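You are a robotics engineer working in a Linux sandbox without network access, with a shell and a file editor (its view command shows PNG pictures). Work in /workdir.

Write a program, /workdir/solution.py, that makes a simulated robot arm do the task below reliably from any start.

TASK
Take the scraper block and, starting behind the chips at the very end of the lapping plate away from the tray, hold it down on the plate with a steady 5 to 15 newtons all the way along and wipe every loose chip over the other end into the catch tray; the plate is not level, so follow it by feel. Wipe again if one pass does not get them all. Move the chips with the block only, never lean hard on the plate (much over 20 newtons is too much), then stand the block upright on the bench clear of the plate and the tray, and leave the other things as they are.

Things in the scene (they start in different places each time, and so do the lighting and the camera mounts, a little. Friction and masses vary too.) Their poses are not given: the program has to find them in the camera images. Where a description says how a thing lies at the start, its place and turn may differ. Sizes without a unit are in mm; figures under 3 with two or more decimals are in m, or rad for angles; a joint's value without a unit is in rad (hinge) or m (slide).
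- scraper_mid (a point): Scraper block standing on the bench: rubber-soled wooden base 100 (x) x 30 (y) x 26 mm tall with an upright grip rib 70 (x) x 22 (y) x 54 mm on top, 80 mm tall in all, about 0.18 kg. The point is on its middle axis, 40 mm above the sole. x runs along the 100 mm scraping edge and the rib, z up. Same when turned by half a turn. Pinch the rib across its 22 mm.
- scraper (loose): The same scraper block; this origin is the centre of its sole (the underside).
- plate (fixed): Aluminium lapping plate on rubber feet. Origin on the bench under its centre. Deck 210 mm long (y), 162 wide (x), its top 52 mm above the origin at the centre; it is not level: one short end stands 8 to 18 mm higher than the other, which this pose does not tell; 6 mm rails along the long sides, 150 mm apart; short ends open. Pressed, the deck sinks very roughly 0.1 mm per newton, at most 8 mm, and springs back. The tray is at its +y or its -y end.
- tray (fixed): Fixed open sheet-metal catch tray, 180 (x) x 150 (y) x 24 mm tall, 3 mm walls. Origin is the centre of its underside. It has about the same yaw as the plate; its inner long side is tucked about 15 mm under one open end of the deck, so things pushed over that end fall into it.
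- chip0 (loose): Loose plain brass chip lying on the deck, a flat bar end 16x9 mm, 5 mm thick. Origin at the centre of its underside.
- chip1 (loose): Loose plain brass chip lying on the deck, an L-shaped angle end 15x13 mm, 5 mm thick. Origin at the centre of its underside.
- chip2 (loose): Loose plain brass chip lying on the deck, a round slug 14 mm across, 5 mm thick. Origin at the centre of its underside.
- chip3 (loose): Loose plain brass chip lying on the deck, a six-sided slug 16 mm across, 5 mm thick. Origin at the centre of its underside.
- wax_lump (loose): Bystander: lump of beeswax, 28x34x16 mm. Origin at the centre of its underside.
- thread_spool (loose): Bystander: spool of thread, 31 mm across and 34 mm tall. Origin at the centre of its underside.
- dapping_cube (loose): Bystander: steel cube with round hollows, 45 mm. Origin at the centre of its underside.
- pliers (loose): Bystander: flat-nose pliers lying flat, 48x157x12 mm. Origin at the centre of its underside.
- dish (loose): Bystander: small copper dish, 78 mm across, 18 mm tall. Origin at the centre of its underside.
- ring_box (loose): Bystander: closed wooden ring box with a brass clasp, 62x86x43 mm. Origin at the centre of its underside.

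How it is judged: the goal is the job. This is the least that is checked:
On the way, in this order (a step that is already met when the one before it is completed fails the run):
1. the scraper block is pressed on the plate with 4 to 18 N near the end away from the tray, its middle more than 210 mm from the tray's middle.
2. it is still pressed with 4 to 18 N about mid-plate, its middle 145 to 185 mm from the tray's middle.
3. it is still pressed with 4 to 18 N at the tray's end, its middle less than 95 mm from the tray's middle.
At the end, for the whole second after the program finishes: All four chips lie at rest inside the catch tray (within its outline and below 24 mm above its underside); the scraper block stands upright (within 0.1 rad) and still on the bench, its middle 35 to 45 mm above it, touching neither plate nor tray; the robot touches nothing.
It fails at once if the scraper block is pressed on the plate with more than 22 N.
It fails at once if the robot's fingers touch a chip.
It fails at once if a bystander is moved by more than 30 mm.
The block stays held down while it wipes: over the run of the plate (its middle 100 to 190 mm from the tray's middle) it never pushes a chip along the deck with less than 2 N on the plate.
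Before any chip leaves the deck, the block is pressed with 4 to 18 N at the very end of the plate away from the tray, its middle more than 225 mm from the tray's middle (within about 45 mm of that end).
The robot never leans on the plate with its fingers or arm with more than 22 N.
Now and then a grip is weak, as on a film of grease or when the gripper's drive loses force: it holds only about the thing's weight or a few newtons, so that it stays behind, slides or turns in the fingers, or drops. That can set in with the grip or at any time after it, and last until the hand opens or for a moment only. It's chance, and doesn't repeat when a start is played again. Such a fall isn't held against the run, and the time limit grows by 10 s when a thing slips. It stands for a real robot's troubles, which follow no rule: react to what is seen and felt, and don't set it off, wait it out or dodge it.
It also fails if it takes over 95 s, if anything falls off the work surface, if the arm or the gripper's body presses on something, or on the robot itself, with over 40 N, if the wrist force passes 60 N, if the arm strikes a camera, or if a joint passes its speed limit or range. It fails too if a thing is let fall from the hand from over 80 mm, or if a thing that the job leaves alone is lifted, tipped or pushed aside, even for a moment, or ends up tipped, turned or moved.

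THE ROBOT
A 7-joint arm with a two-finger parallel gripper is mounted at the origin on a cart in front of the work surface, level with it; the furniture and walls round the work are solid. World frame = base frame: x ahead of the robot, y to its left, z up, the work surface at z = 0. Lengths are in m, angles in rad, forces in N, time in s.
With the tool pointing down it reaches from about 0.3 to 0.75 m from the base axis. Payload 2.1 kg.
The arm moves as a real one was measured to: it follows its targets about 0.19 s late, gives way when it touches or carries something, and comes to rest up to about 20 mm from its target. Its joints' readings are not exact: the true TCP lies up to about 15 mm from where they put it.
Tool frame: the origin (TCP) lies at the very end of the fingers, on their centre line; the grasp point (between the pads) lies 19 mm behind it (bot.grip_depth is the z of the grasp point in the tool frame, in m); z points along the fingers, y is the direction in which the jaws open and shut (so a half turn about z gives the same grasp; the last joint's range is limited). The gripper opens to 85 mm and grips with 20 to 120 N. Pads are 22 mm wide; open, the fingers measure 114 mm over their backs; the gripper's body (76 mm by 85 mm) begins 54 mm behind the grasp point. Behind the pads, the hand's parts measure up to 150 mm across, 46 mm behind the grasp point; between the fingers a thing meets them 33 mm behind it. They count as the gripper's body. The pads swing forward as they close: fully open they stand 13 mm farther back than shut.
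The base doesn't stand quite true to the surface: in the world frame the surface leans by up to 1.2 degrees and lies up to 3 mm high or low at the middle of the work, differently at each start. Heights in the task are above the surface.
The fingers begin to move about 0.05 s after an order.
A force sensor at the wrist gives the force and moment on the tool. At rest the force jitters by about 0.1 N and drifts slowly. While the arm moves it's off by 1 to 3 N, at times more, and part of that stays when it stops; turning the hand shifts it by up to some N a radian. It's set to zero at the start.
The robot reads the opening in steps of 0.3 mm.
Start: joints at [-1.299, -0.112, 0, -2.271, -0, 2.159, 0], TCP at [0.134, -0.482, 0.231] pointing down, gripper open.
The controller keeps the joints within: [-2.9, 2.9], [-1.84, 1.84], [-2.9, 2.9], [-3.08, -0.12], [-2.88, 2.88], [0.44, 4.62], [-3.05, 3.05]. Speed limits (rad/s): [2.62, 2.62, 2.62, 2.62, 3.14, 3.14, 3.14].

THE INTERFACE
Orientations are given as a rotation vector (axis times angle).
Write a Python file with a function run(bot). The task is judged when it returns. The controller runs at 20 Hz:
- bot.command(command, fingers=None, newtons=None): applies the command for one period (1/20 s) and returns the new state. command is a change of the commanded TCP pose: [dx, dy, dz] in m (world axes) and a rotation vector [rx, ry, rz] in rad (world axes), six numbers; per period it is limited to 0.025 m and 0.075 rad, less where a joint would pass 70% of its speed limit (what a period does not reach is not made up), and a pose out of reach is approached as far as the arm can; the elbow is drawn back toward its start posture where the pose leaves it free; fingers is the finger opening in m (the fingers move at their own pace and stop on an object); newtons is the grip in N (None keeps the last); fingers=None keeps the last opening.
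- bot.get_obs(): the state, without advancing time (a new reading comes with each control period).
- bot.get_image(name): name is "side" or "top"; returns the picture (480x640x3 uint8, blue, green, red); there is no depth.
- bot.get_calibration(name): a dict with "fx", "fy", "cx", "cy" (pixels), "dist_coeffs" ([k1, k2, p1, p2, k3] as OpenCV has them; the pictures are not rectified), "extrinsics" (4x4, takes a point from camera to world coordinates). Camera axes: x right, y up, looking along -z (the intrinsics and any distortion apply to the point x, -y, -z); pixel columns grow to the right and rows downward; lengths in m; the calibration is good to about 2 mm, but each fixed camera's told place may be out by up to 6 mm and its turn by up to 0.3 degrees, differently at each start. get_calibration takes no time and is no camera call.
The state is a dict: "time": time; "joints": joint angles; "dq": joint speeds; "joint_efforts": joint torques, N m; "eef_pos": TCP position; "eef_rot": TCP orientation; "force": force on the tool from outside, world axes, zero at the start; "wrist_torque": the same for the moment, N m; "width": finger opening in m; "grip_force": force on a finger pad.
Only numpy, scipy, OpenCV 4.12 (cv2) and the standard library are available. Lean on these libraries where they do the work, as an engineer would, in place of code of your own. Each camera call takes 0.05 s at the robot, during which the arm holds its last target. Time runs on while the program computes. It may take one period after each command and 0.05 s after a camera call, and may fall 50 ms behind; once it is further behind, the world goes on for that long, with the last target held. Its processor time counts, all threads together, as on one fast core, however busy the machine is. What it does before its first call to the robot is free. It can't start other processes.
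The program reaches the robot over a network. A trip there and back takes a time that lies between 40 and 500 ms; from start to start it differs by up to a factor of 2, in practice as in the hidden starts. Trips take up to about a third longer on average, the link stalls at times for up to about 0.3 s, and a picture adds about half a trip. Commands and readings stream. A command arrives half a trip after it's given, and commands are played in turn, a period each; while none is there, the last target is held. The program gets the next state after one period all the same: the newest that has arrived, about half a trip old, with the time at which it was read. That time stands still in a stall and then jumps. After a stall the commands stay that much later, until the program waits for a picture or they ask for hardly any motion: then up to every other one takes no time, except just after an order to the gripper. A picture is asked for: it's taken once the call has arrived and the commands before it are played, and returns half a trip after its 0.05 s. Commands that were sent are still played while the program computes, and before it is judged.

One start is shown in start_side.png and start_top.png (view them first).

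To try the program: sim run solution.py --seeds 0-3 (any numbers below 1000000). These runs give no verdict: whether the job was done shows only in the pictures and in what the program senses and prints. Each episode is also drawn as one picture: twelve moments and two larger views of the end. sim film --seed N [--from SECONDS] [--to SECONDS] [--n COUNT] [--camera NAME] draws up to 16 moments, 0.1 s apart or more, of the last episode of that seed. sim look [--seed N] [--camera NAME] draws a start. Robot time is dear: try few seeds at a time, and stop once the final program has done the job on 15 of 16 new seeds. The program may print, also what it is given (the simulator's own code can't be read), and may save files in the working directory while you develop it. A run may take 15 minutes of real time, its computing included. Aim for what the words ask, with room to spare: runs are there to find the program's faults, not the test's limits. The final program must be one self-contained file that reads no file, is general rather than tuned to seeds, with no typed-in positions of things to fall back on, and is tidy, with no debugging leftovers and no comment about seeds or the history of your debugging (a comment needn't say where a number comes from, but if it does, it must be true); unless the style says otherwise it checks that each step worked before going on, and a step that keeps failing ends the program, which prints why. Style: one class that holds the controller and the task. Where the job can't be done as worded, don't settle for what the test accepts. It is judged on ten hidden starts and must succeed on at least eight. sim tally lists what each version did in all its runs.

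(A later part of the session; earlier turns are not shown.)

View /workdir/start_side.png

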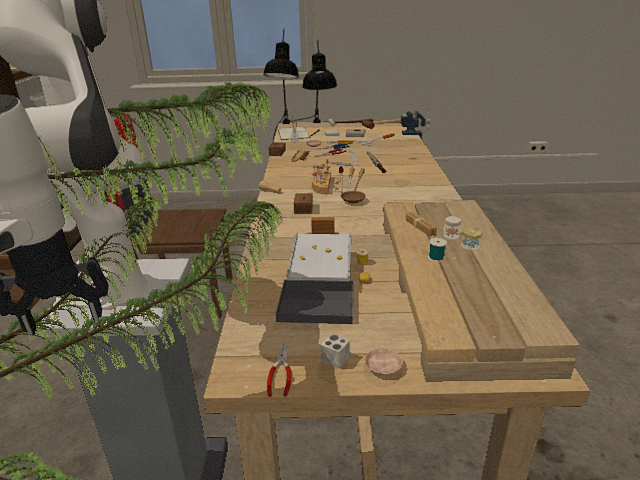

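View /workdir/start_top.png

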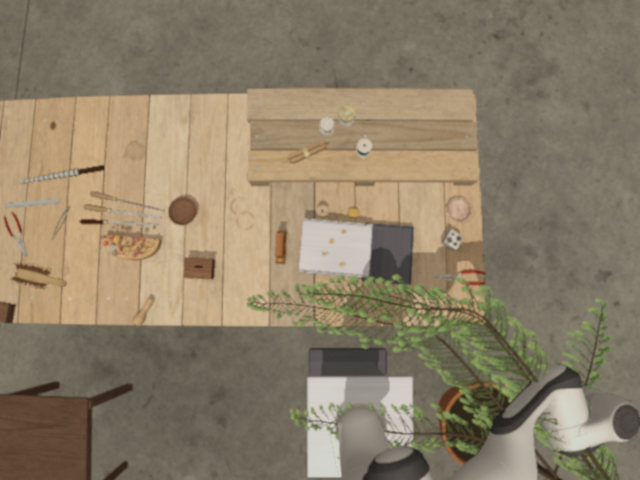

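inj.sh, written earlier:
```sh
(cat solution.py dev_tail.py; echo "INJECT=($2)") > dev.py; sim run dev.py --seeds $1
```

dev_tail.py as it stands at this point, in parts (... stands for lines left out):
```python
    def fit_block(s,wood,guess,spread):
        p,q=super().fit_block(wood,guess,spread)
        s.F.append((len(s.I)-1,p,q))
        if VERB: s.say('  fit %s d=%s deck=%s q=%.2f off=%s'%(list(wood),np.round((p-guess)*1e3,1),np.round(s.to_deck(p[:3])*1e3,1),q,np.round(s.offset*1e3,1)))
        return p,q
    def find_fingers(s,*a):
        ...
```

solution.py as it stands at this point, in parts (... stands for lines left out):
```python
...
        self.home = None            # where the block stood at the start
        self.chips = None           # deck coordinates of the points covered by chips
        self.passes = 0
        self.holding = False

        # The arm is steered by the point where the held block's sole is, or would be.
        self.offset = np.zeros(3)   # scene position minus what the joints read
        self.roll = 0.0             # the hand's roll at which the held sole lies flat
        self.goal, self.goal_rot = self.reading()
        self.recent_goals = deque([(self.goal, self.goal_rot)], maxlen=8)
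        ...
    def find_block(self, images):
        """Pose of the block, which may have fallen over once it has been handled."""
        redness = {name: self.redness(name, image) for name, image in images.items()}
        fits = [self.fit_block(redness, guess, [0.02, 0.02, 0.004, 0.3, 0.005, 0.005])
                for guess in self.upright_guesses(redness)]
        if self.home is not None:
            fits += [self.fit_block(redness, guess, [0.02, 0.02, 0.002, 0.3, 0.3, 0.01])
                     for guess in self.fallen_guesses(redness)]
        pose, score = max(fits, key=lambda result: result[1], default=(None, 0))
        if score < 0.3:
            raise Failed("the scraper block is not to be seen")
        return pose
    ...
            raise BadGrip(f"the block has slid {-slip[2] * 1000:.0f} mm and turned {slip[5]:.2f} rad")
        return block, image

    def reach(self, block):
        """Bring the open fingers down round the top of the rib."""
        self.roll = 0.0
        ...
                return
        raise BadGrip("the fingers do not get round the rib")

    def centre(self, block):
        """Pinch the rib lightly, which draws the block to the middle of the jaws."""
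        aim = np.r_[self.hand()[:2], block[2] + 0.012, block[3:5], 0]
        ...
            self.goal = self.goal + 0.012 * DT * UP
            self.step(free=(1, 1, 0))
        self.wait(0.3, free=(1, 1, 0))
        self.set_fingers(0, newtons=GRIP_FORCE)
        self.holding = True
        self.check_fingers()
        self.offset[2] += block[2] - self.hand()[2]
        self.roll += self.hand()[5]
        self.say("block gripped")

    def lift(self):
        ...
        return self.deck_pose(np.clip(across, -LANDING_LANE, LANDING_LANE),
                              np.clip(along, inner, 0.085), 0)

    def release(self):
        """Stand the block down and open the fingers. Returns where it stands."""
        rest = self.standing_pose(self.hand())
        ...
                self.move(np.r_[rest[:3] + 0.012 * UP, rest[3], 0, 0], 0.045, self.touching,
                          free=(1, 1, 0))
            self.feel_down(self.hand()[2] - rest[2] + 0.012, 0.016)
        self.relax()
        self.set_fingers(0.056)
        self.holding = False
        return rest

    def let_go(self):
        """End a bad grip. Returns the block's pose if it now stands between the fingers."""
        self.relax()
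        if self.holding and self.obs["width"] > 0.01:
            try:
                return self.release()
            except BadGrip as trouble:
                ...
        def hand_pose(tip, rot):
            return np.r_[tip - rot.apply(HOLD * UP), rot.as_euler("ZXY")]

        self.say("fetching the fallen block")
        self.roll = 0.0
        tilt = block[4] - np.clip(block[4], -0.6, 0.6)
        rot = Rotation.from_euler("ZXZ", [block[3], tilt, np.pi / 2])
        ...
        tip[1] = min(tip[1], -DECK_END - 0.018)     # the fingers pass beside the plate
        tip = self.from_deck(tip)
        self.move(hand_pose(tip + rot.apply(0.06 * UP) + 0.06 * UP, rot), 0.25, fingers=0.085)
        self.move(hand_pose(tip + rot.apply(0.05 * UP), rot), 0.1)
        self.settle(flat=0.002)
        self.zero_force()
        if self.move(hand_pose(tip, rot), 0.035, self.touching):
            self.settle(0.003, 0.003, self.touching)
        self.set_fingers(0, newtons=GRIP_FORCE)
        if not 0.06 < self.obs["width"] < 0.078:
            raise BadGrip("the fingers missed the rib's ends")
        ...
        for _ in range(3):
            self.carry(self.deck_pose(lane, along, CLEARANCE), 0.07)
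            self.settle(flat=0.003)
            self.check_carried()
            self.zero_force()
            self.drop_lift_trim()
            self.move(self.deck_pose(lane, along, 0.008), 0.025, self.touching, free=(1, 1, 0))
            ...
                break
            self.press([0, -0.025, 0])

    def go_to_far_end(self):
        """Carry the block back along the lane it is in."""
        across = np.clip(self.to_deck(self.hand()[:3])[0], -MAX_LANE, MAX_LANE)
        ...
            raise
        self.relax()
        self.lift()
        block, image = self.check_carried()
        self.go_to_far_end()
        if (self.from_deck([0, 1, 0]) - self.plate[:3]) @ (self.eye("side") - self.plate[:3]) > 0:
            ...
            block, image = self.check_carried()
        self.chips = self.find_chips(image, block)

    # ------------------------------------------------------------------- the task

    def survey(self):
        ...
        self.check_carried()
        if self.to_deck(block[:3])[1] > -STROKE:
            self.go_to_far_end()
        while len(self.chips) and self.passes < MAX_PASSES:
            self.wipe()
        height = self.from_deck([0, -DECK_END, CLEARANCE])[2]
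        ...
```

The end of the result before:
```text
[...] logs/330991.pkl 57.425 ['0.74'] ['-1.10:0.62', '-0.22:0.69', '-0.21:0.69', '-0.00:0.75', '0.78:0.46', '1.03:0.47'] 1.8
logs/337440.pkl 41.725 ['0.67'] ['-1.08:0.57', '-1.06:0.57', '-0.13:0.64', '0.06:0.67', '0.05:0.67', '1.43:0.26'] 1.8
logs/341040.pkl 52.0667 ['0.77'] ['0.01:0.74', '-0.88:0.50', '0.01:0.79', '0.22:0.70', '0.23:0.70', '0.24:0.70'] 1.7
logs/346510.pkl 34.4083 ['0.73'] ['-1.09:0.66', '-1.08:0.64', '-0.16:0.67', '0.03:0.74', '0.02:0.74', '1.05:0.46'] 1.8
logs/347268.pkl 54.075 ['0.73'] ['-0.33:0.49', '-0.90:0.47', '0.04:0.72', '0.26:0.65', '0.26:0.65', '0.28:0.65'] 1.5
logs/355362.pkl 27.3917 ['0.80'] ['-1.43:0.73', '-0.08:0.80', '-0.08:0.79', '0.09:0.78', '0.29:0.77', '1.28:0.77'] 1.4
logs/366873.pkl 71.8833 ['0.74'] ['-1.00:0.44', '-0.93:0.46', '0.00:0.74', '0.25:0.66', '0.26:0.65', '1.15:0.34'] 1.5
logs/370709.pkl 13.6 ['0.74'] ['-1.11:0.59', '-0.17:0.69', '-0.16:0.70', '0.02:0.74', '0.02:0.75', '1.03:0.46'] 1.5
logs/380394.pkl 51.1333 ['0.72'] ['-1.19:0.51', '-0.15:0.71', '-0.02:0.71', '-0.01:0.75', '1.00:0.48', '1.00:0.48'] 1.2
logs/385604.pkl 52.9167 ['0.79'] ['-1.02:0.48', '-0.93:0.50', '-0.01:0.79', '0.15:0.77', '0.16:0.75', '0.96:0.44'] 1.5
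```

```bash
cd /workdir; python3 - <<'E'
s=open('solution.py').read()
def between(a,b,new):
    global s
    i=s.index(a); j=s.index(b,i); s=s[:i]+new+s[j:]
between('        fits = [self.fit_block(redness','        if score < 0.3:','''        pose, score = max((self.fit_block(redness, guess, [0.02, 0.02, 0.004, 0.3, 0.005, 0.005])
                           for guess in self.upright_guesses(redness)),
                          key=lambda result: result[1], default=(None, 0))
        if self.home is not None and not (score > 0.6 and self.within_grasp(pose)):
            score += 0.04       # a fallen pose has to fit clearly better
            for guess in self.fallen_guesses(redness):
                fallen, fit = self.fit_block(redness, guess, [0.02, 0.02, 0.002, 0.3, 0.3, 0.01])
                under_plate = not self.clear_of_plate("top", self.place(fallen, [0.075 * UP]))[0]
                if fit > score and not under_plate:
                    pose, score = fallen, fit
''')
open('solution.py','w').write(s)
d=open('dev_tail.py').read()
d=d.replace("fit %s d=%s deck=%s","fit %s lean=%.2f d=%s deck=%s").replace("(list(wood),np","(list(wood),p[4],np")
open('dev_tail.py','w').write(d)
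E
sh inj.sh 9 "lambda s,t: t=='carry/move' and s.to_deck(s.hand()[:3])[1]>-0.155, 0.3"
sh inj.sh 10 "lambda s,t: t=='carry/move' and s.to_deck(s.hand()[:3])[1]>-0.145, 0.5"
```

```text
seed 9: ran (89.94 s, 2.5 s of it while the program computed)
  peaks (forces smoothed over 0.04 s; joint_speed as a share of its limit): {'wrist_N': 10.9, 'joint_speed': 0.49}
  printed:
      0.2 s    fit ['top', 'side'] lean=0.00 d=[ -1.2   3.8  -0.6 -70.1   3.9   3.6] deck=[   4.3 -163.8  -63.9] q=0.75 off=[0. 0. 0.]
      0.2 s    chips n=136 (array([-47., -64.]), array([55., -2.]))
      7.7 s    fit ['side'] lean=0.00 d=[ 1.7  5.2 -0.  -0.  -0.  -0. ] deck=[   6.9 -168.7  -64.2] q=0.61 off=[0. 0. 0.]
      7.7 s    finger -11
     10.9 s  block gripped
     12.6 s    fit ['side'] lean=0.01 d=[-3.7 -0.   1.8 -0.  -0.  -1.6] deck=[   8.2 -176.4   15.5] q=0.47 off=[-9.5  4.2 -3.6]
     13.3 s    INJECT loosen
     14.3 s  the fingers stand 0 mm apart; letting go
     18.5 s    fit ['top', 'side'] lean=-0.00 d=[ 13.4  -8.4  -1.7 -20.1  -1.7  -1.7] deck=[ -26.7 -204.9  -68.3] q=0.23 off=[-13.2   4.2  -3.6]
     18.5 s    fit ['top', 'side'] lean=-1.62 d=[   3.5   -1.3    1.8   -1.8 -121.9   -3.2] deck=[  -6.4 -164.5  -47.3] q=0.80 off=[-13.2   4.2  -3.6]
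     18.5 s    fit ['top', 'side'] lean=-1.58 d=[   7.6  -11.8    4.4   -7.6 -783.1   -4. ] deck=[  -6.4 -164.3  -48.9] q=0.79 off=[-13.2   4.2  -3.6]
     18.5 s    fit ['top', 'side'] lean=-0.91 d=[   5.1  -18.5    1.3   10.8 -514.    -0.5] deck=[ -12.5 -170.4  -57.4] q=0.50 off=[-13.2   4.2  -3.6]
     18.5 s    fit ['top', 'side'] lean=1.06 d=[-19.9  15.5   0.6  -6.4 657.2   5.2] deck=[ -38.1 -238.3  -63.2] q=0.47 off=[-13.2   4.2  -3.6]
     18.5 s    fit ['top', 'side'] lean=1.14 d=[-15.8   5.2  -3.4  -1.9 339.7   3.5] deck=[ -38.4 -240.3  -62.5] q=0.43 off=[-13.2   4.2  -3.6]
     18.5 s    fit ['top', 'side'] lean=1.18 d=[ -11.9   -4.7   -7.6    2.2 -324.4    4.3] deck=[ -38.5 -240.9  -62.5] q=0.44 off=[-13.2   4.2  -3.6]
     18.5 s    chips n=140 (array([-47., -64.]), array([55., -2.]))
     18.5 s  fetching the fallen block
     41.9 s    fit ['side'] lean=0.00 d=[ 8.4  2.9 -0.  -0.  -0.  -0. ] deck=[  13.1 -165.3  -63.8] q=0.70 off=[-13.2   4.2  -3.6]
     41.9 s    finger -3
     45.2 s  block gripped
     46.9 s    fit ['side'] lean=0.01 d=[-3.3 -0.   1.2 -0.  -0.   6.9] deck=[  14.  -173.2   15.3] q=0.47 off=[-9.8  4.6 -3.2]
     49.0 s    fit ['side'] lean=0.06 d=[ 0.9 -0.   0.7 -0.  -0.   7.9] deck=[  3.5 -92.8  22.8] q=0.57 off=[-13.1   4.6  -3.2]
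     52.0 s    fit ['side'] lean=0.07 d=[-0.8  0.3 -0.  -0.  -0.   5.7] deck=[ -1.8 -92.9  -1. ] q=0.61 off=[-12.2   4.6  -3.2]
     59.2 s  pass 1 made with 7.8 to 12.3 N
     60.5 s    fit ['side'] lean=0.08 d=[ 2.  -0.   0.6 -0.  -0.  16.6] deck=[ 8.2 91.7 18.6] q=0.65 off=[-12.9   4.7  -2.6]
     63.0 s    fit ['side'] lean=0.08 d=[-0.9 -0.  -1.5 -0.  -0.  29.8] deck=[  1.7 -97.7  24.9] q=0.53 off=[-10.9   4.7  -2.6]
     63.0 s    chips n=36 (array([-47., -22.]), array([-37., -10.]))
     64.7 s    fit ['side'] lean=0.06 d=[-2.  -0.   0.7 -0.  -0.  29.3] deck=[ -5.  -93.9  20. ] q=0.52 off=[-11.8   4.7  -2.6]
     67.8 s    fit ['side'] lean=0.07 d=[ 0.5 -0.  -0.  -0.  -0.  19.1] deck=[ -7.6 -91.3  -1. ] q=0.62 off=[-13.8   4.7  -2.6]
     75.2 s  pass 2 made with 7.7 to 12.2 N
     76.6 s    fit ['side'] lean=0.06 d=[ 1.7 -0.   0.5 -0.  -0.  26.4] deck=[-1.4 93.4 18.4] q=0.63 off=[-13.3   4.6  -2.6]
     79.0 s    fit ['side'] lean=0.08 d=[-1.  -0.   0.1 -0.  -0.  16.6] deck=[ -7.5 -96.3  25. ] q=0.48 off=[-11.7   4.6  -2.6]
     79.0 s    chips n=0 
     80.5 s    fit ['side'] lean=0.00 d=[-1.6 -0.   1.2 -0.  -0.  35.6] deck=[  -2.2 -170.5   19. ] q=0.51 off=[-12.6   4.6  -2.6]
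     84.1 s  block put back
     88.3 s    fit ['top', 'side'] lean=0.00 d=[  0.6   0.4  -0.8 -11.6   2.7   3.7] deck=[   6.2 -164.1  -64.1] q=0.78 off=[-14.3   4.6  -2.6]
     88.3 s    chips n=0 
     88.3 s  done: deck clear, 4 brass spots seen in the tray, block upright on the bench
    weak (13.9, 0) (14.3, 0) 9
    offset [-14.   5.  -3.] minq 0.23
    log 355362 tray -1 [0.586 0.164 0.052 0.161 0.068 0.017]
seed 9 drawn, picture: /workdir/pics/film_26_9.png
1 run
seed 10: ran (76.73 s, 3.02 s of it while the program computed)
  peaks (forces smoothed over 0.04 s; joint_speed as a share of its limit): {'wrist_N': 31.57, 'joint_speed': 0.35}
  printed:
      0.2 s    fit ['top', 'side'] lean=0.00 d=[ 2.  -4.2 -0.7  9.9  1.9  3.8] deck=[   6.1 -164.   -41. ] q=0.73 off=[0. 0. 0.]
      0.2 s    chips n=137 (array([-49.,   4.]), array([49., 42.]))
      6.5 s    fit ['side'] lean=-0.01 d=[ 0.3  4.6 -0.  -0.  -0.  -0. ] deck=[   5.4 -159.5  -41.3] q=0.61 off=[0. 0. 0.]
      6.5 s    finger -13
      9.5 s  block gripped
     10.9 s    fit ['side'] lean=-0.01 d=[-4.  -0.  -0.1 -0.  -0.   2.4] deck=[   8.9 -155.2   23.3] q=0.70 off=[-12.4  12.9  -5.3]
     11.5 s    INJECT loosen
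     12.7 s  the fingers stand 0 mm apart; letting go
     16.0 s    fit ['top', 'side'] lean=0.00 d=[  1.8  -2.7  -0.1 -76.4   3.    3.6] deck=[  -6.4 -144.8  -41.9] q=0.74 off=[-16.3  12.9  -5.3]
     16.0 s    fit ['top', 'side'] lean=-1.11 d=[ -3.6  21.5  -3.4 -60.9 391.1  -0.8] deck=[  -4.7 -161.1  -29.6] q=0.65 off=[-16.3  12.9  -5.3]
     16.0 s    fit ['top', 'side'] lean=-1.08 d=[  -3.7   11.2   -0.6  -62.8 -275.5    0.9] deck=[  -5.  -160.3  -31.1] q=0.65 off=[-16.3  12.9  -5.3]
     16.0 s    fit ['top', 'side'] lean=-0.17 d=[ -2.5  10.6  -6.  -85.4 233.5   2.3] deck=[  -6.3 -148.7  -42.4] q=0.69 off=[-16.3  12.9  -5.3]
     16.0 s    fit ['top', 'side'] lean=0.03 d=[  -1.9  -15.9   -5.2  -71.  -373.4    9.9] deck=[  -6.8 -143.9  -41.9] q=0.75 off=[-16.3  12.9  -5.3]
     16.0 s    fit ['top', 'side'] lean=0.03 d=[  -1.8  -29.    -9.9  -69.7 -771.7    9.2] deck=[  -6.7 -143.9  -41.6] q=0.75 off=[-16.3  12.9  -5.3]
     16.0 s    fit ['top', 'side'] lean=1.45 d=[-13.1   3.6  -2.2 446.2 -45.9   0.9] deck=[ -27.1 -102.7  -32.9] q=0.33 off=[-16.3  12.9  -5.3]
     16.0 s    chips n=137 (array([-49.,   4.]), array([49., 42.]))
     16.0 s  fetching the fallen block
     23.0 s  the fingers missed the rib's ends; letting go
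     27.6 s    fit ['top', 'side'] lean=0.00 d=[ -2.1  -2.7  -0.1 -72.7   1.7   2.9] deck=[  -6.3 -144.7  -41.9] q=0.73 off=[-16.3  12.9  -5.3]
     27.6 s    fit ['top', 'side'] lean=-1.11 d=[ -5.3  23.3  -3.2 -66.4 387.7   1.3] deck=[  -5.  -160.9  -29.5] q=0.66 off=[-16.3  12.9  -5.3]
     27.6 s    fit ['top', 'side'] lean=-1.06 d=[  -5.2   12.9   -0.8  -64.2 -264.8    2.5] deck=[  -5.  -160.1  -31.4] q=0.66 off=[-16.3  12.9  -5.3]
     27.6 s    fit ['top', 'side'] lean=-0.16 d=[ -3.9  12.3  -5.9 -84.5 240.    4.3] deck=[  -6.3 -148.4  -42.3] q=0.69 off=[-16.3  12.9  -5.3]
     27.6 s    fit ['top', 'side'] lean=0.03 d=[  -3.4  -14.3   -5.1  -72.3 -371.8   10.8] deck=[  -6.8 -143.8  -41.8] q=0.75 off=[-16.3  12.9  -5.3]
     27.6 s    fit ['top', 'side'] lean=0.02 d=[  -3.4  -27.7   -9.8  -73.7 -775.6   11.4] deck=[  -6.7 -144.   -41.6] q=0.75 off=[-16.3  12.9  -5.3]
     27.6 s    fit ['top', 'side'] lean=1.36 d=[ -13.     7.2   -6.1  367.6 -144.9   -1. ] deck=[ -26.  -100.6  -36.9] q=0.32 off=[-16.3  12.9  -5.3]
     27.6 s    chips n=141 (array([-49.,   4.]), array([49., 42.]))
     27.6 s  fetching the fallen block
     46.4 s    fit ['side'] lean=0.00 d=[ 5.  -0.4 -0.  -0.  -0.  -0. ] deck=[  11.1 -163.3  -41. ] q=0.65 off=[-16.3  12.9  -5.3]
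     46.4 s    finger 0
     50.2 s  block gripped
     51.6 s    fit ['side'] lean=0.01 d=[-2.4 -0.   0.1 -0.  -0.   2.3] deck=[  11.9 -157.9   21.6] q=0.69 off=[-10.8  12.4  -7. ]
     53.8 s    fit ['side'] lean=0.07 d=[-0.5 -0.   0.3 -0.  -0.   6.8] deck=[ -0.2 -96.2  22.6] q=0.67 off=[-13.2  12.4  -7. ]
     56.4 s    fit ['side'] lean=0.07 d=[ 0.1  2.2 -0.  -0.  -0.   3. ] deck=[ -7.  -92.9  -1.2] q=0.70 off=[-13.7  12.4  -7. ]
     63.9 s  pass 1 made with 8.2 to 10.9 N
     65.7 s    fit ['side'] lean=0.08 d=[-2.4 -0.   0.7 -0.  -0.  12.5] deck=[ 1.8 99.4 17.1] q=0.69 off=[-13.6  14.5  -7.7]
     67.3 s    chips n=0 
     68.9 s    fit ['side'] lean=0.02 d=[ 2.8 -0.  -0.5 -0.  -0.  10. ] deck=[   5.9 -154.1   25.2] q=0.71 off=[-15.9  14.5  -7.7]
     72.2 s  block put back
     75.1 s    fit ['top', 'side'] lean=0.00 d=[   0.5   -2.8   -0.8 -158.1    1.9    2.9] deck=[   5.3 -166.8  -40.8] q=0.73 off=[-13.1  14.5  -7.7]
     75.1 s    chips n=0 
     75.1 s  done: deck clear, 4 brass spots seen in the tray, block upright on the bench
    weak (11.9, 0) (12.7, 0) 15
    offset [-13.  15.  -8.] minq 0.32
    log 370709 tray 1 [ 0.562  0.08   0.052 -0.214  0.072  0.008]
seed 10 drawn, picture: /workdir/pics/film_27_10.png
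1 run
```

```bash
cd /workdir; python3 - <<'E'
s=open('solution.py').read()
def rep(a,b):
    global s
    assert s.count(a)==1,a
    s=s.replace(a,b)
def between(a,b,new):
    global s
    i=s.index(a); j=s.index(b,i); s=s[:i]+new+s[j:]
rep("        self.roll = 0.0             # the hand's","        self.bare_offset = np.zeros(3)      # the same without the block's seat in the fingers\n        self.roll = 0.0             # the hand's")
between('    def reach(self','    def centre','''    def straddle(self, above, aim, play):
        """Lower the open fingers round the rib, trying `play` to either side if one meets it."""
        jaws = np.r_[self.rotation(aim).apply([0, 1, 0]), 0, 0, 0]
        for shift in (0, -play, play):
            self.move(above + shift * jaws, 0.1)
            self.settle(flat=play / 3)
            self.zero_force()
            if (self.move(aim + shift * jaws, 0.045, self.touching)
                    and self.settle(play / 2, stop=self.touching)):
                return
            self.say("a finger met something on the way down")
            self.move(above + shift * jaws, 0.1)
        raise BadGrip("the fingers do not get round the rib")

    def reach(self, block):
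        """Bring the open fingers to either side of the standing block's rib."""
        aim = self.raised(block, 0.03)
        if not self.over_deck(block[:3]):
            away = block[:2] - self.plate[:2]       # leaves a finger room beside the plate
            aim[:2] += 0.002 * away / np.linalg.norm(away)
        self.move(self.raised(aim, 0.105), 0.3, fingers=0.074)
        self.straddle(self.raised(aim, 0.055), aim, 0.012)

''')
rep('''        self.roll += self.hand()[5]
''','''        self.bare_offset = self.offset.copy()
        self.roll = self.hand()[5]
''')
rep('''        self.relax()
        self.set_fingers(0.056)
        self.holding = False
        return rest
''','''        self.relax()
        self.open_hand(0.056)
        return rest
''')
rep('''        self.holding = False
        self.set_fingers(0.085 if self.obs["width"] > 0.06 else 0.056)
''','''        self.open_hand(max(self.obs["width"] + 0.015, 0.056))
''')
rep('''    def release(self):''','''    def open_hand(self, opening):
        self.set_fingers(min(opening, 0.085))
        self.holding, self.offset, self.roll = False, self.bare_offset.copy(), 0.0

    def release(self):''')
rep('''        self.say("fetching the fallen block")
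        self.roll = 0.0
''','''        self.say("fetching the fallen block")
''')
between('        self.move(hand_pose(tip + rot.apply(0.05 * UP), rot), 0.1)\n        self.settle(flat=0.002)','        self.set_fingers(0, newtons=GRIP_FORCE)\n        if not 0.06','''        self.straddle(hand_pose(tip + rot.apply(0.045 * UP), rot), hand_pose(tip, rot), 0.007)
''')
between('    def go_to_far_end','    # ------------------------------------------------------------------- the task','''    def come_back(self):
        """Carry the block back along its lane, and see what is left on the deck.

        The side camera sees the whole deck only while the hand is at the end away from it.
        """
        block, image = self.check_carried()
        across, along, _ = self.to_deck(block[:3])
        self.carry(self.deck_pose(np.clip(across, -MAX_LANE, MAX_LANE), -STROKE, CLEARANCE), 0.12)
        if self.to_deck(self.eye("side"))[1] > 0:
            self.settle(flat=0.006)
            block, image = self.check_carried()
            self.chips = self.find_chips(image, block)
        elif along > 0.07:
            self.chips = self.find_chips(image, block)

    def wipe(self):
        lane = self.choose_lane()
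        self.land(lane)
        try:
            self.stroke(lane)
        except BadGrip:
            self.draw_back()
            raise
        self.relax()
        self.lift()
        self.come_back()

''')
between('        self.check_carried()\n        if self.to_deck(block[:3])[1] > -STROKE','        while len(self.chips)','''        if self.to_deck(block[:3])[1] > -DECK_END:
            self.come_back()
        else:
            self.check_carried()
''')
open('solution.py','w').write(s)
E
cat solution.py
```

```text
"""Wipe the brass chips off the lapping plate into the tray with the scraper block.

The plate and the block are found by fitting their outlines to both cameras. The
arm's readings are then tied to that scene by looking at the block in the fingers
and by touch, and every stroke is made under force control.

A pose is [x, y, z, yaw, pitch about x, roll about y]. Deck coordinates are
(across, along, up) from the middle of the deck, `along` growing toward the tray.
"""
import itertools
from collections import deque

import cv2
import numpy as np
from scipy import ndimage, optimize
from scipy.spatial.transform import Rotation


def box(x, y, z):
    """The eight corners of a box, given its ranges."""
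    return np.array(list(itertools.product(x, y, z)))


DT = 0.05
UP = np.array([0.0, 0.0, 1.0])
TOOL_DOWN = Rotation.from_euler("x", np.pi)
CAMERAS = ("top", "side")
WORK_X, WORK_Y = (0.28, 0.78), (-0.45, 0.45)    # part of the bench that is searched
PARK = np.array([0.33, -0.33, 0.19])            # arm out of both cameras' way

DECK_END, DECK_SIDE, DECK_HEIGHT = 0.105, 0.075, 0.052
DECK = [box((-0.075, 0.075), (-0.105, 0.105), (-1e-4, 0))]
PLATE = [box((-0.081, 0.081), (-0.105, 0.105), (-0.010, 0)),
         box((-0.081, -0.075), (-0.105, 0.105), (0, 0.006)),
         box((0.075, 0.081), (-0.105, 0.105), (0, 0.006))]
# The block's wood as it shows: without the rubber sole and the rounded edges.
BLOCK = [box((-0.049, 0.049), (-0.014, 0.014), (0.009, 0.026)),
         box((-0.034, 0.034), (-0.010, 0.010), (0.026, 0.079))]

HOLD = 0.031            # the sole lies this far beyond the fingertips
GRIP_FORCE = 80.0
WIPE_FORCE = 10.0
WIPE_SPEED = 0.032
FORCE_P = 0.0004        # m of descent per newton missing
FORCE_I = 0.0017        # m/s of descent per newton missing
CLEARANCE = 0.022       # of the carried sole above the deck
MAX_LANE = 0.018        # keeps the block's ends off the rails
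LANDING_LANE = 0.014    # the same with more to spare, for setting it down
STROKE = 0.094          # the block's middle runs from -STROKE to +STROKE
FIXED = 1e-5            # spread of a pose parameter that is not to be fitted
MAX_PASSES = 4
MAX_ATTEMPTS = 6


class Failed(Exception):
    """The job cannot go on."""


class BadGrip(Exception):
    """The block is not, or no longer, held as it should be."""


class ChipWiper:
    def __init__(self, bot):
        self.bot = bot
        self.obs = bot.get_obs()
        self.calibration = {name: bot.get_calibration(name) for name in CAMERAS}
        self.camera_shift = {name: np.zeros(3) for name in CAMERAS}
        self.plate = None
        self.to_tray = 1            # sign of the plate's y axis toward the tray
        self.home = None            # where the block stood at the start
        self.chips = None           # deck coordinates of the points covered by chips
        self.passes = 0
        self.holding = False

        # The arm is steered by the point where the held block's sole is, or would be.
        self.offset = np.zeros(3)   # scene position minus what the joints read
        self.bare_offset = np.zeros(3)      # the same without the block's seat in the fingers
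        self.roll = 0.0             # the hand's roll at which the held sole lies flat
        self.goal, self.goal_rot = self.reading()
        self.recent_goals = deque([(self.goal, self.goal_rot)], maxlen=8)
        self.trim = np.zeros(6)     # integral correction of the arm's resting error
        self.sent = (self.obs["eef_pos"], self.goal_rot)
        self.fresh = True
        self.forces = deque([self.obs["force"]], maxlen=4)
        self.tare = np.zeros(3)
        self.force_error = 0.0

    def say(self, text):
        print(f"{self.obs['time']:5.1f} s  {text}")

    # ------------------------------------------------------------------ geometry

    @staticmethod
    def rotation(pose):
        return Rotation.from_euler("ZXY", pose[3:])

    def place(self, pose, points):
        return self.rotation(pose).apply(points) + pose[:3]

    def from_deck(self, points):
        return self.place(self.plate, np.multiply(points, [1, self.to_tray, 1]))

    def to_deck(self, points):
        local = self.rotation(self.plate).inv().apply(points - self.plate[:3])
        return local * [1, self.to_tray, 1]

    def deck_pose(self, across, along, up):
        """Pose of the block with its sole parallel to the deck."""
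        return np.r_[self.from_deck([across, along, up]), self.plate[3:5], 0]

    def over_deck(self, point):
        across, along, _ = self.to_deck(point)
        return abs(across) < DECK_SIDE and abs(along) < DECK_END + 0.005

    def standing_pose(self, pose):
        """The pose the block would have if it stood on whatever lies below `pose`."""
        if self.over_deck(pose[:3]):
            across, along, _ = self.to_deck(pose[:3])
            return np.r_[self.from_deck([across, along, 0]), pose[3], self.plate[4], 0]
        return np.r_[pose[:2], self.home[2], pose[3], 0, 0]

    # -------------------------------------------------------------------- vision

    def picture(self, name):
        image = self.bot.get_image(name).astype(np.float32)
        self.obs = self.bot.get_obs()
        return image

    def eye(self, name):
        return np.asarray(self.calibration[name]["extrinsics"])[:3, 3] + self.camera_shift[name]

    def project(self, name, points):
        c = self.calibration[name]
        local = (np.reshape(points, (-1, 3)) - self.eye(name)) @ np.asarray(c["extrinsics"])[:3, :3]
        matrix = np.array([[c["fx"], 0, c["cx"]], [0, c["fy"], c["cy"]], [0, 0, 1]])
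        return cv2.projectPoints(local * [1, -1, -1], np.zeros(3), np.zeros(3), matrix,
                                 np.asarray(c["dist_coeffs"], float))[0][:, 0]

    @staticmethod
    def grid(x_range, y_range, z, step):
        x, y = np.meshgrid(np.arange(*x_range, step), np.arange(*y_range, step))
        return np.stack([x, y, np.full_like(x, z)], axis=-1)

    def rectify(self, name, image, points, transform=None):
        """The picture's values at a grid of points (in the scene after `transform`)."""
        flat = points.reshape(-1, 3)
        pixels = self.project(name, transform(flat) if transform else flat)
        pixels = pixels.astype(np.float32).reshape(*points.shape[:2], 2)
        return cv2.remap(image, pixels, None, cv2.INTER_LINEAR)

    @staticmethod
    def sample(image, pixels):
        return ndimage.map_coordinates(image, pixels.T[::-1], order=1, mode="nearest")

    def bench_level(self, name, image):
        bench = self.rectify(name, image, self.grid(WORK_X, WORK_Y, 0, 0.02))
        return np.median(bench, axis=(0, 1))

    @staticmethod
    def yellowness(image):
        """A colour ratio, so shadows hardly change it."""
        blue, green, red = np.log(image + 8).transpose(2, 0, 1)
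        return np.minimum(red, (red + green) / 2) - blue

    def redness(self, name, image):
        """How much redder than the bench each pixel is: about 0.1 on the block's wood."""
        _, green, red = image.transpose(2, 0, 1)
        ratio = (red - green) / (red + green + 20)
        return np.clip(ratio - self.bench_level(name, ratio), 0, 0.2)

    def outline(self, name, boxes, pose, step=0.004):
        """Model points on the silhouette of some boxes, and its outward image normals."""
        corners = [self.project(name, self.place(pose, b)).astype(np.float32) for b in boxes]
        hulls = [cv2.convexHull(c, returnPoints=False)[:, 0] for c in corners]
        points, normals = [], []
        for model, pixels, hull in zip(boxes, corners, hulls):
            for i, j in zip(hull, np.roll(hull, -1)):
                edge = pixels[j] - pixels[i]
                normal = np.array([edge[1], -edge[0]]) / np.linalg.norm(edge)
                count = int(np.linalg.norm(model[j] - model[i]) / step)
                for t in (np.arange(count) + 0.5) / max(count, 1):
                    outside = (pixels[i] + t * edge + 0.3 * normal).tolist()
                    if all(cv2.pointPolygonTest(c[h], outside, False) < 0
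                           for c, h in zip(corners, hulls)):
                        points.append(model[i] + t * (model[j] - model[i]))
                        normals.append(normal)
        return np.array(points), np.array(normals)

    def fit(self, layers, guess, spread, visible=None, blurs=(3.0, 1.5, 0.8)):
        """Move a model until its outline lies on the edges in the pictures.

        A layer is (camera, boxes, image that is high on the boxes). `spread` is how
        far each pose parameter is expected to be from `guess`. Returns the pose and
        the mean contrast across the outline, from about 0 (not there) to 1.
        """
        spread = np.asarray(spread)
        unit = np.minimum([0.003] * 3 + [0.04] * 3, 2 * spread)

        def contrast(x, edges, reach):
            steps = []
            for name, image, points, normals in edges:
                pixels = self.project(name, self.place(guess + x * unit, points))
                steps.append(self.sample(image, pixels - reach * normals)
                             - self.sample(image, pixels + reach * normals))
            return np.concatenate(steps)

        def cost(x, edges, reach):
            return 0.15 * np.sum((x * unit / spread) ** 2) - contrast(x, edges, reach).sum()

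        x = np.zeros(6)
        for blur in blurs:
            pose, edges = guess + x * unit, []
            for name, boxes, image in layers:
                points, normals = self.outline(name, boxes, pose)
                seen = visible(name, self.place(pose, points)) if visible else slice(None)
                if len(points[seen]):
                    edges.append((name, cv2.GaussianBlur(image, (0, 0), blur),
                                  points[seen], normals[seen]))
            if not edges:
                return pose, 0.0
            x = optimize.minimize(cost, x, (edges, blur), method="L-BFGS-B",
                                  options={"eps": 0.03, "maxiter": 30, "ftol": 1e-5}).x
        return guess + x * unit, contrast(x, edges, 1.5).mean()

    def spot_deck(self, image):
        """Rough pose of the deck: the largest bright grey patch in the top picture."""
        step = 0.004
        plan = self.rectify("top", image, self.grid(WORK_X, WORK_Y, DECK_HEIGHT, step))
        yellow, blue = self.yellowness(plan), plan[..., 0]
        mask = (yellow < np.median(yellow) - 0.18) & (blue > 1.1 * np.median(blue))
        mask = cv2.morphologyEx(mask.astype(np.uint8), cv2.MORPH_OPEN, np.ones((3, 3)))
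        patches = cv2.findContours(mask, cv2.RETR_EXTERNAL, cv2.CHAIN_APPROX_NONE)[0]
        if not patches:
            raise Failed("the plate is not to be seen")
        (u, v), (width, length), angle = cv2.minAreaRect(max(patches, key=cv2.contourArea))
        yaw = np.radians((angle + (90 if width > length else 0) + 90) % 180 - 90)
        return np.array([WORK_X[0] + u * step, WORK_Y[0] + v * step, DECK_HEIGHT, yaw, 0, 0])

    def find_plate(self, images):
        """Find the plate, its slope and the tray's end, and make the cameras agree on it."""
        self.plate = self.spot_deck(images["top"])
        middle = self.grid((-0.05, 0.05), (-0.07, 0.07), 0, 0.01)

        def relative_to_deck(name, values):
            return values / np.median(self.rectify(name, values, middle, self.from_deck))

        metal = {}
        for name, image in images.items():
            blue, _, red = self.bench_level(name, image)
            metal[name] = relative_to_deck(name, image[..., 0] - 0.8 * blue / red * image[..., 2])
        light = relative_to_deck("side", images["side"].mean(axis=2))
        body = np.clip((metal["side"] - 0.25) / 0.3, 0, 1)
        face = np.clip((metal["side"] - 0.6) / 0.35, 0, 1) * np.clip((light - 0.75) / 0.2, 0, 1)
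        wood = (self.redness("side", images["side"]) > 0.05).astype(np.uint8)
        wood = cv2.dilate(cv2.medianBlur(wood, 5), np.ones((9, 5)))

        def clear_of_block(name, points):
            return self.sample(wood, self.project(name, points)) == 0

        top_layers = [("top", PLATE, metal["top"])]
        in_plan = [0.02, 0.02, FIXED, 0.1, FIXED, FIXED]
        top, _ = self.fit(top_layers, self.plate, in_plan)
        side, side_score = max(
            (self.fit([("side", PLATE, body), ("side", DECK, face)], np.r_[top[:4], slope, 0],
                      [0.02, FIXED, 0.02, 0.005, 0.05, 0.015], clear_of_block)
             for slope in (-0.06, 0.06)), key=lambda result: result[1])
        top, top_score = self.fit(top_layers, np.r_[top[:4], side[4:]], in_plan, blurs=(0.8,))
        if min(top_score, side_score) < 0.25:
            raise Failed("the plate's outline does not fit the pictures")
        self.plate = np.r_[(top[0] + side[0]) / 2, top[1:]]
        self.camera_shift = {"top": self.plate[:3] - top[:3], "side": self.plate[:3] - side[:3]}

        beyond = self.grid((-0.05, 0.05), (0.13, 0.22), -0.04, 0.01)
        ahead, behind = (np.median(self.rectify("top", images["top"][..., 2], beyond * [1, end, 1],
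                                                self.from_deck)) for end in (1, -1))
        self.to_tray = 1 if ahead < behind else -1      # the tray is the darker

    def clear_of_plate(self, name, points):
        """Which points the plate does not hide from a camera."""
        local, eye = self.to_deck(points), self.to_deck(self.eye(name))
        crossing = local + (eye - local) * (local[:, 2] / (local[:, 2] - eye[2]))[:, None]
        inside = np.all(np.abs(crossing[:, :2]) < [DECK_SIDE + 0.01, DECK_END + 0.012], axis=1)
        return ~(inside & (local[:, 2] < 0))

    def fit_block(self, redness, guess, spread):
        """Fit the block to some cameras' redness, scaled to the block's own, which glare lowers."""
        rib = self.place(guess, np.mgrid[-0.03:0.03:15j, 0:0:1j, 0.04:0.075:8j].reshape(3, -1).T)
        layers = []
        for name, image in redness.items():
            level = max(np.percentile(self.sample(image, self.project(name, rib)), 80), 0.05)
            layers.append((name, BLOCK, np.clip((image / level - 0.15) / 0.7, 0, 1)))
        return self.fit(layers, guess, spread, self.clear_of_plate)

    def upright_guesses(self, redness):
        """Where a standing rib best matches both cameras, on the bench and on the deck."""
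        step = 0.004
        window = self.grid((-0.072, 0.074), (-0.072, 0.074), 0, step)
        for height in (0, DECK_HEIGHT):
            points = self.grid(WORK_X, WORK_Y, height + 0.06, step)
            plan = np.prod([self.rectify(name, redness[name], points).clip(0.02, 0.1) - 0.02
                            for name in CAMERAS], axis=0)
            matches = []
            for yaw in np.arange(-np.pi / 2, np.pi / 2, np.pi / 16):
                x, y, _ = np.abs(window @ Rotation.from_euler("z", yaw).as_matrix()).transpose(2, 0, 1)
                rib, around = (x < 0.035) & (y < 0.011), (x < 0.06) & (y > 0.022) & (y < 0.04)
< truncated lines 307-554 >
...] - self.plate[:2]       # leaves a finger room beside the plate
            aim[:2] += 0.002 * away / np.linalg.norm(away)
        self.move(self.raised(aim, 0.105), 0.3, fingers=0.074)
        self.straddle(self.raised(aim, 0.055), aim, 0.012)

    def centre(self, block):
        """Pinch the rib lightly, which draws the block to the middle of the jaws."""
        aim = np.r_[self.hand()[:2], block[2] + 0.012, block[3:5], 0]
        for _ in range(3):
            self.drop_lift_trim()
            self.zero_force()
            self.move(aim, 0.04, self.touching, fingers=0.056)
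            self.settle(flat=0.004, stop=self.touching)
            self.zero_force()
            self.set_fingers(0, newtons=30)
            if self.obs["width"] < 0.017:
                raise BadGrip("the fingers closed beside the rib")
            if self.obs["width"] < 0.023:
                return
            self.say("the block sits askew in the jaws")
            jaws = self.rotation(block).apply([0, 1, 0])
            aim[:3] += 0.007 * np.sign(jaws @ (self.obs["force"] - self.tare)) * jaws
            self.set_fingers(0.056)
        raise BadGrip("the fingers do not close flat on the rib")

    def grip(self, block):
        """Take a deep, central grip on the standing block and tie the readings to it."""
        self.centre(block)
        block = np.r_[block[:3], self.hand()[3:5], block[5]]
        block, image = self.look_at_block(block, [0.01, 0.015, FIXED, FIXED, FIXED, FIXED])
        along_rib = self.find_fingers(image, block)
        self.offset[:2] += (self.place(block, [along_rib, 0, 0]) - self.hand()[:3])[:2]

        self.set_fingers(0.027)
        self.zero_force()
        self.move(np.r_[block[:2], self.goal[2] + self.offset[2], block[3:5], 0], 0.03, free=(1, 1, 0))
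        self.wait(0.2, free=(1, 1, 0))
        self.feel_down(0.04, 0.016)                 # fingertips onto the block's shoulders
        seated = self.reading()[0][2]
        self.goal = np.r_[self.goal[:2], seated + 0.004]    # back off, so the rib's top stays free
        while self.reading()[0][2] < seated + 0.0012 and self.goal[2] < seated + 0.03:
            self.goal = self.goal + 0.012 * DT * UP
            self.step(free=(1, 1, 0))
        self.wait(0.3, free=(1, 1, 0))
        self.set_fingers(0, newtons=GRIP_FORCE)
        self.holding = True
        self.check_fingers()
        self.offset[2] += block[2] - self.hand()[2]
        self.bare_offset = self.offset.copy()
        self.roll = self.hand()[5]
        self.say("block gripped")

    def lift(self):
        """Raise the block straight up to where it clears the chips and the rails."""
        hand = self.hand()
        along = np.clip(self.to_deck(hand[:3])[1], -DECK_END, DECK_END)
        hand[2] = self.from_deck([0, along, CLEARANCE])[2]
        hand[5] = 0
        self.trim[2] = 0.008        # about what the joints' friction holds back

        def caught():
            self.check_fingers()
            return self.obs["force"][2] < -12

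        if not (self.move(hand, 0.06, caught) and self.settle(0.006, 0.007, caught)):
            raise BadGrip("the block is caught on something")

    def carry(self, pose, speed):
        """Move the lifted block sideways, giving up if it bumps into something."""
        self.zero_force()
        if not self.move(pose, speed, lambda: self.side_force() > 7):
            raise BadGrip("the carried block met something")

    def safe_stand(self):
        """Where to stand a hanging block: on the deck clear of its edges, or back on the bench."""
        hand = self.hand()
        if not self.over_deck(hand[:3]):
            return self.home if self.to_deck(hand[:3])[1] < 0 else self.standing_pose(hand)
        across, along, _ = self.to_deck(hand[:3])
        inner = min(self.behind_chips() - 0.004, -0.088)
        return self.deck_pose(np.clip(across, -LANDING_LANE, LANDING_LANE),
                              np.clip(along, inner, 0.085), 0)

    def open_hand(self, opening):
        self.set_fingers(min(opening, 0.085))
        self.holding, self.offset, self.roll = False, self.bare_offset.copy(), 0.0

    def release(self):
        """Stand the block down and open the fingers. Returns where it stands."""
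        rest = self.standing_pose(self.hand())
        if self.hand()[2] > rest[2] + 0.004:
            rest = self.safe_stand()
            self.move(np.r_[rest[:2], self.hand()[2], rest[3:5], 0], 0.05, free=(1, 1, 0))
            self.wait(0.2, free=(1, 1, 0))
            self.zero_force()
            self.drop_lift_trim()
            if not self.over_deck(rest[:3]):
                self.move(np.r_[rest[:3] + 0.012 * UP, rest[3], 0, 0], 0.045, self.touching,
                          free=(1, 1, 0))
            self.feel_down(self.hand()[2] - rest[2] + 0.012, 0.016)
        self.relax()
        self.open_hand(0.056)
        return rest

    def let_go(self):
        """End a bad grip. Returns the block's pose if it now stands between the fingers."""
        self.relax()
        if self.holding and self.obs["width"] > 0.01:
            try:
                return self.release()
            except BadGrip as trouble:
                self.say(trouble)
        self.open_hand(max(self.obs["width"] + 0.015, 0.056))
        return None

    def within_grasp(self, block):
        """Whether the block stands upright, with room for a finger on either side."""
        if self.over_deck(block[:3]) and block[2] > DECK_HEIGHT / 2:
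            return True
        across, along, _ = np.abs(self.to_deck(block[:3]))
        return abs(block[4]) < 0.15 and (along > DECK_END + 0.045 or across > DECK_SIDE + 0.04)

    def retrieve(self, block):
        """Stand a block that fell over or against the plate at home, holding the rib's ends."""
        def hand_pose(tip, rot):
            return np.r_[tip - rot.apply(HOLD * UP), rot.as_euler("ZXY")]

        self.say("fetching the fallen block")
        tilt = block[4] - np.clip(block[4], -0.6, 0.6)
        rot = Rotation.from_euler("ZXZ", [block[3], tilt, np.pi / 2])
        tip = self.to_deck(self.place(block, 0.056 * UP) - rot.apply(0.01 * UP))
        tip[1] = min(tip[1], -DECK_END - 0.018)     # the fingers pass beside the plate
        tip = self.from_deck(tip)
        self.move(hand_pose(tip + rot.apply(0.06 * UP) + 0.06 * UP, rot), 0.25, fingers=0.085)
        self.straddle(hand_pose(tip + rot.apply(0.045 * UP), rot), hand_pose(tip, rot), 0.007)
        self.set_fingers(0, newtons=GRIP_FORCE)
        if not 0.06 < self.obs["width"] < 0.078:
            raise BadGrip("the fingers missed the rib's ends")

        righting = self.rotation(self.home) * self.rotation(block).inv()
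        tip = self.hand()[:3] + rot.apply(HOLD * UP)
        away = self.from_deck([0, -0.03, 0]) - self.plate[:3]
        self.move(hand_pose(tip + away + 0.02 * UP, rot), 0.04)
        tip, rot = self.home[:3] + righting.apply(tip - block[:3]), righting * rot
        self.move(hand_pose(tip + 0.018 * UP, rot), 0.05)
        self.settle(flat=0.005)
        self.zero_force()
        self.feel_down(0.04, 0.016)
        self.relax()
        self.set_fingers(0.085)
        self.move(hand_pose(tip + rot.apply(0.05 * UP) + 0.03 * UP, rot), 0.1)

    def withdraw(self):
        """Rise clear of the block and park. Returns pictures of the scene."""
        hand = self.hand()
        self.move(np.r_[hand[:2], max(hand[2] + 0.09, 0.14), hand[3], 0, 0], 0.12)
        self.move(np.r_[PARK, 0, 0, 0], 0.3)
        self.wait(0.3)
        return {name: self.picture(name) for name in CAMERAS}

    # ------------------------------------------------------------------- the wipe

    def choose_lane(self):
        """Take all the chips at once if the block spans them, else those of one side."""
        low, high = self.chips[:, 0].min(), self.chips[:, 0].max()
        if high - low < 0.084:
            lane = np.clip(0, high - 0.042, low + 0.042)
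        elif high - low < 0.102:
            lane = (low + high) / 2
        else:
            lane = low + 0.044 if -low > high else high - 0.044
        return np.clip(lane, -MAX_LANE, MAX_LANE)

    def behind_chips(self):
        """The place along the deck at which the block's face would meet the first chip."""
        return self.chips[:, 1].min(initial=DECK_END) - 0.015

    def land(self, lane):
        """Press the block onto the far end of the deck, behind all the chips."""
        lane = np.clip(lane, -LANDING_LANE, LANDING_LANE)
        behind = self.behind_chips()
        along = np.clip(behind - 0.007, -0.099, -STROKE)
        for _ in range(3):
            self.carry(self.deck_pose(lane, along, CLEARANCE), 0.07)
            self.settle(flat=0.003)
            self.check_carried()
            self.zero_force()
            self.drop_lift_trim()
            self.move(self.deck_pose(lane, along, 0.008), 0.025, self.touching, free=(1, 1, 0))
            self.feel_down(self.to_deck(self.hand()[:3])[2] + 0.012, 0.012)
            self.force_error = WIPE_FORCE - self.force()
            for _ in range(round(4 / DT)):
                self.press()
                if self.force() > WIPE_FORCE - 2:
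                    break
            else:
                raise BadGrip("the force on the plate does not build up")

            hand = self.hand()
            guess = self.raised(self.standing_pose(hand), -0.001)      # the deck gives
            block, _ = self.look_at_block(guess, [0.01, 0.008, FIXED, FIXED, FIXED, 0.03])
            if abs(block[2] - hand[2]) > 0.009:
                raise BadGrip("the block met the deck at the wrong height")
            self.offset += block[:3] - hand[:3]
            across, reached, _ = self.to_deck(block[:3])
            if abs(across) < 0.024 and -DECK_END - 0.003 < reached < min(behind + 0.003, -0.085):
                return
            self.say("the block came down off its mark")
            self.relax()
            self.lift()
        raise Failed("the block cannot be set down behind the chips")

    def stroke(self, lane):
        """Push the pressed block along the lane until its face is over the tray."""
        end = STROKE + 0.005 * (self.chips[:, 1].max() > 0.09)      # a chip left on the brink
        forces = []
        for tick in range(round(15 / DT)):
            across, along, _ = self.to_deck(self.hand()[:3])
            if along > end:
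                self.passes += 1
                self.say(f"pass {self.passes} made with {min(forces):.1f} to {max(forces):.1f} N")
                return
            speed = np.clip(1.3 * (end - along), 0.008, min(WIPE_SPEED, 0.01 + 0.002 * tick))
            self.press([0.8 * (lane - across), speed * (4 < self.force() < 17), 0])
            forces.append(self.force())
            self.check_fingers()
            if self.side_force() > 22:
                break
        raise BadGrip("the block is stuck on the deck")

    def draw_back(self):
        """Draw the pressed block off the chips it was pushing."""
        target = np.clip(self.to_deck(self.hand()[:3])[1] - 0.006, -0.085, 0.08)
        self.goal = np.r_[self.reading()[0][:2], self.goal[2]]
        for _ in range(round(1.5 / DT)):
            if self.to_deck(self.hand()[:3])[1] < target:
                break
            self.press([0, -0.025, 0])

    def come_back(self):
        """Carry the block back along its lane, and see what is left on the deck.

        The side camera sees the whole deck only while the hand is at the end away from it.
        """
        block, image = self.check_carried()
        across, along, _ = self.to_deck(block[:3])
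        self.carry(self.deck_pose(np.clip(across, -MAX_LANE, MAX_LANE), -STROKE, CLEARANCE), 0.12)
        if self.to_deck(self.eye("side"))[1] > 0:
            self.settle(flat=0.006)
            block, image = self.check_carried()
            self.chips = self.find_chips(image, block)
        elif along > 0.07:
            self.chips = self.find_chips(image, block)

    def wipe(self):
        lane = self.choose_lane()
        self.land(lane)
        try:
            self.stroke(lane)
        except BadGrip:
            self.draw_back()
            raise
        self.relax()
        self.lift()
        self.come_back()

    # ------------------------------------------------------------------- the task

    def survey(self):
        images = {name: self.picture(name) for name in CAMERAS}
        self.find_plate(images)
        self.home = self.find_block(images)
        self.chips = self.find_chips(images["side"], self.home)
        if not len(self.chips):
            raise Failed("no chips are to be seen on the deck")

    def inspect(self):
        """Get out of the way and see where the block and the chips are."""
        images = self.withdraw()
        block = self.find_block(images)
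        self.chips = self.find_chips(images["side"], block)
        return block, images

    def work(self, block):
        """From the fingers being round the rib to the block being back on the bench."""
        self.grip(block)
        self.lift()
        if self.to_deck(block[:3])[1] > -DECK_END:
            self.come_back()
        else:
            self.check_carried()
        while len(self.chips) and self.passes < MAX_PASSES:
            self.wipe()
        height = self.from_deck([0, -DECK_END, CLEARANCE])[2]
        self.carry(np.r_[self.home[:2], height, self.home[3], 0, 0], 0.07)
        self.settle(flat=0.006)
        self.check_carried()
        self.release()
        self.say("block put back")

    def run(self):
        self.survey()
        block, within_fingers = self.home, False
        for _ in range(MAX_ATTEMPTS):
            try:
                if not within_fingers:
                    if not self.within_grasp(block):
                        self.retrieve(block)
                        block = self.home
                    self.reach(block)
                self.work(block)
            except BadGrip as trouble:
                self.say(f"{trouble}; letting go")
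                block = self.let_go()
                within_fingers = block is not None and (len(self.chips) or self.over_deck(block[:3]))
                if within_fingers:
                    continue
            within_fingers = False
            block, images = self.inspect()
            put_away = abs(block[4]) < 0.15 and self.to_deck(block[:3])[1] < -DECK_END - 0.03
            if put_away and not len(self.chips):
                self.say(f"done: deck clear, {self.count_in_tray(images['top'])} brass spots "
                         "seen in the tray, block upright on the bench")
                return
            if put_away and self.passes >= MAX_PASSES:
                raise Failed(f"chips are still on the deck after {self.passes} passes")
        raise Failed(f"the job is not done after {MAX_ATTEMPTS} grips")


def run(bot):
    wiper = ChipWiper(bot)
    try:
        wiper.run()
    except Failed as reason:
        wiper.say(f"stopped: {reason}")
```

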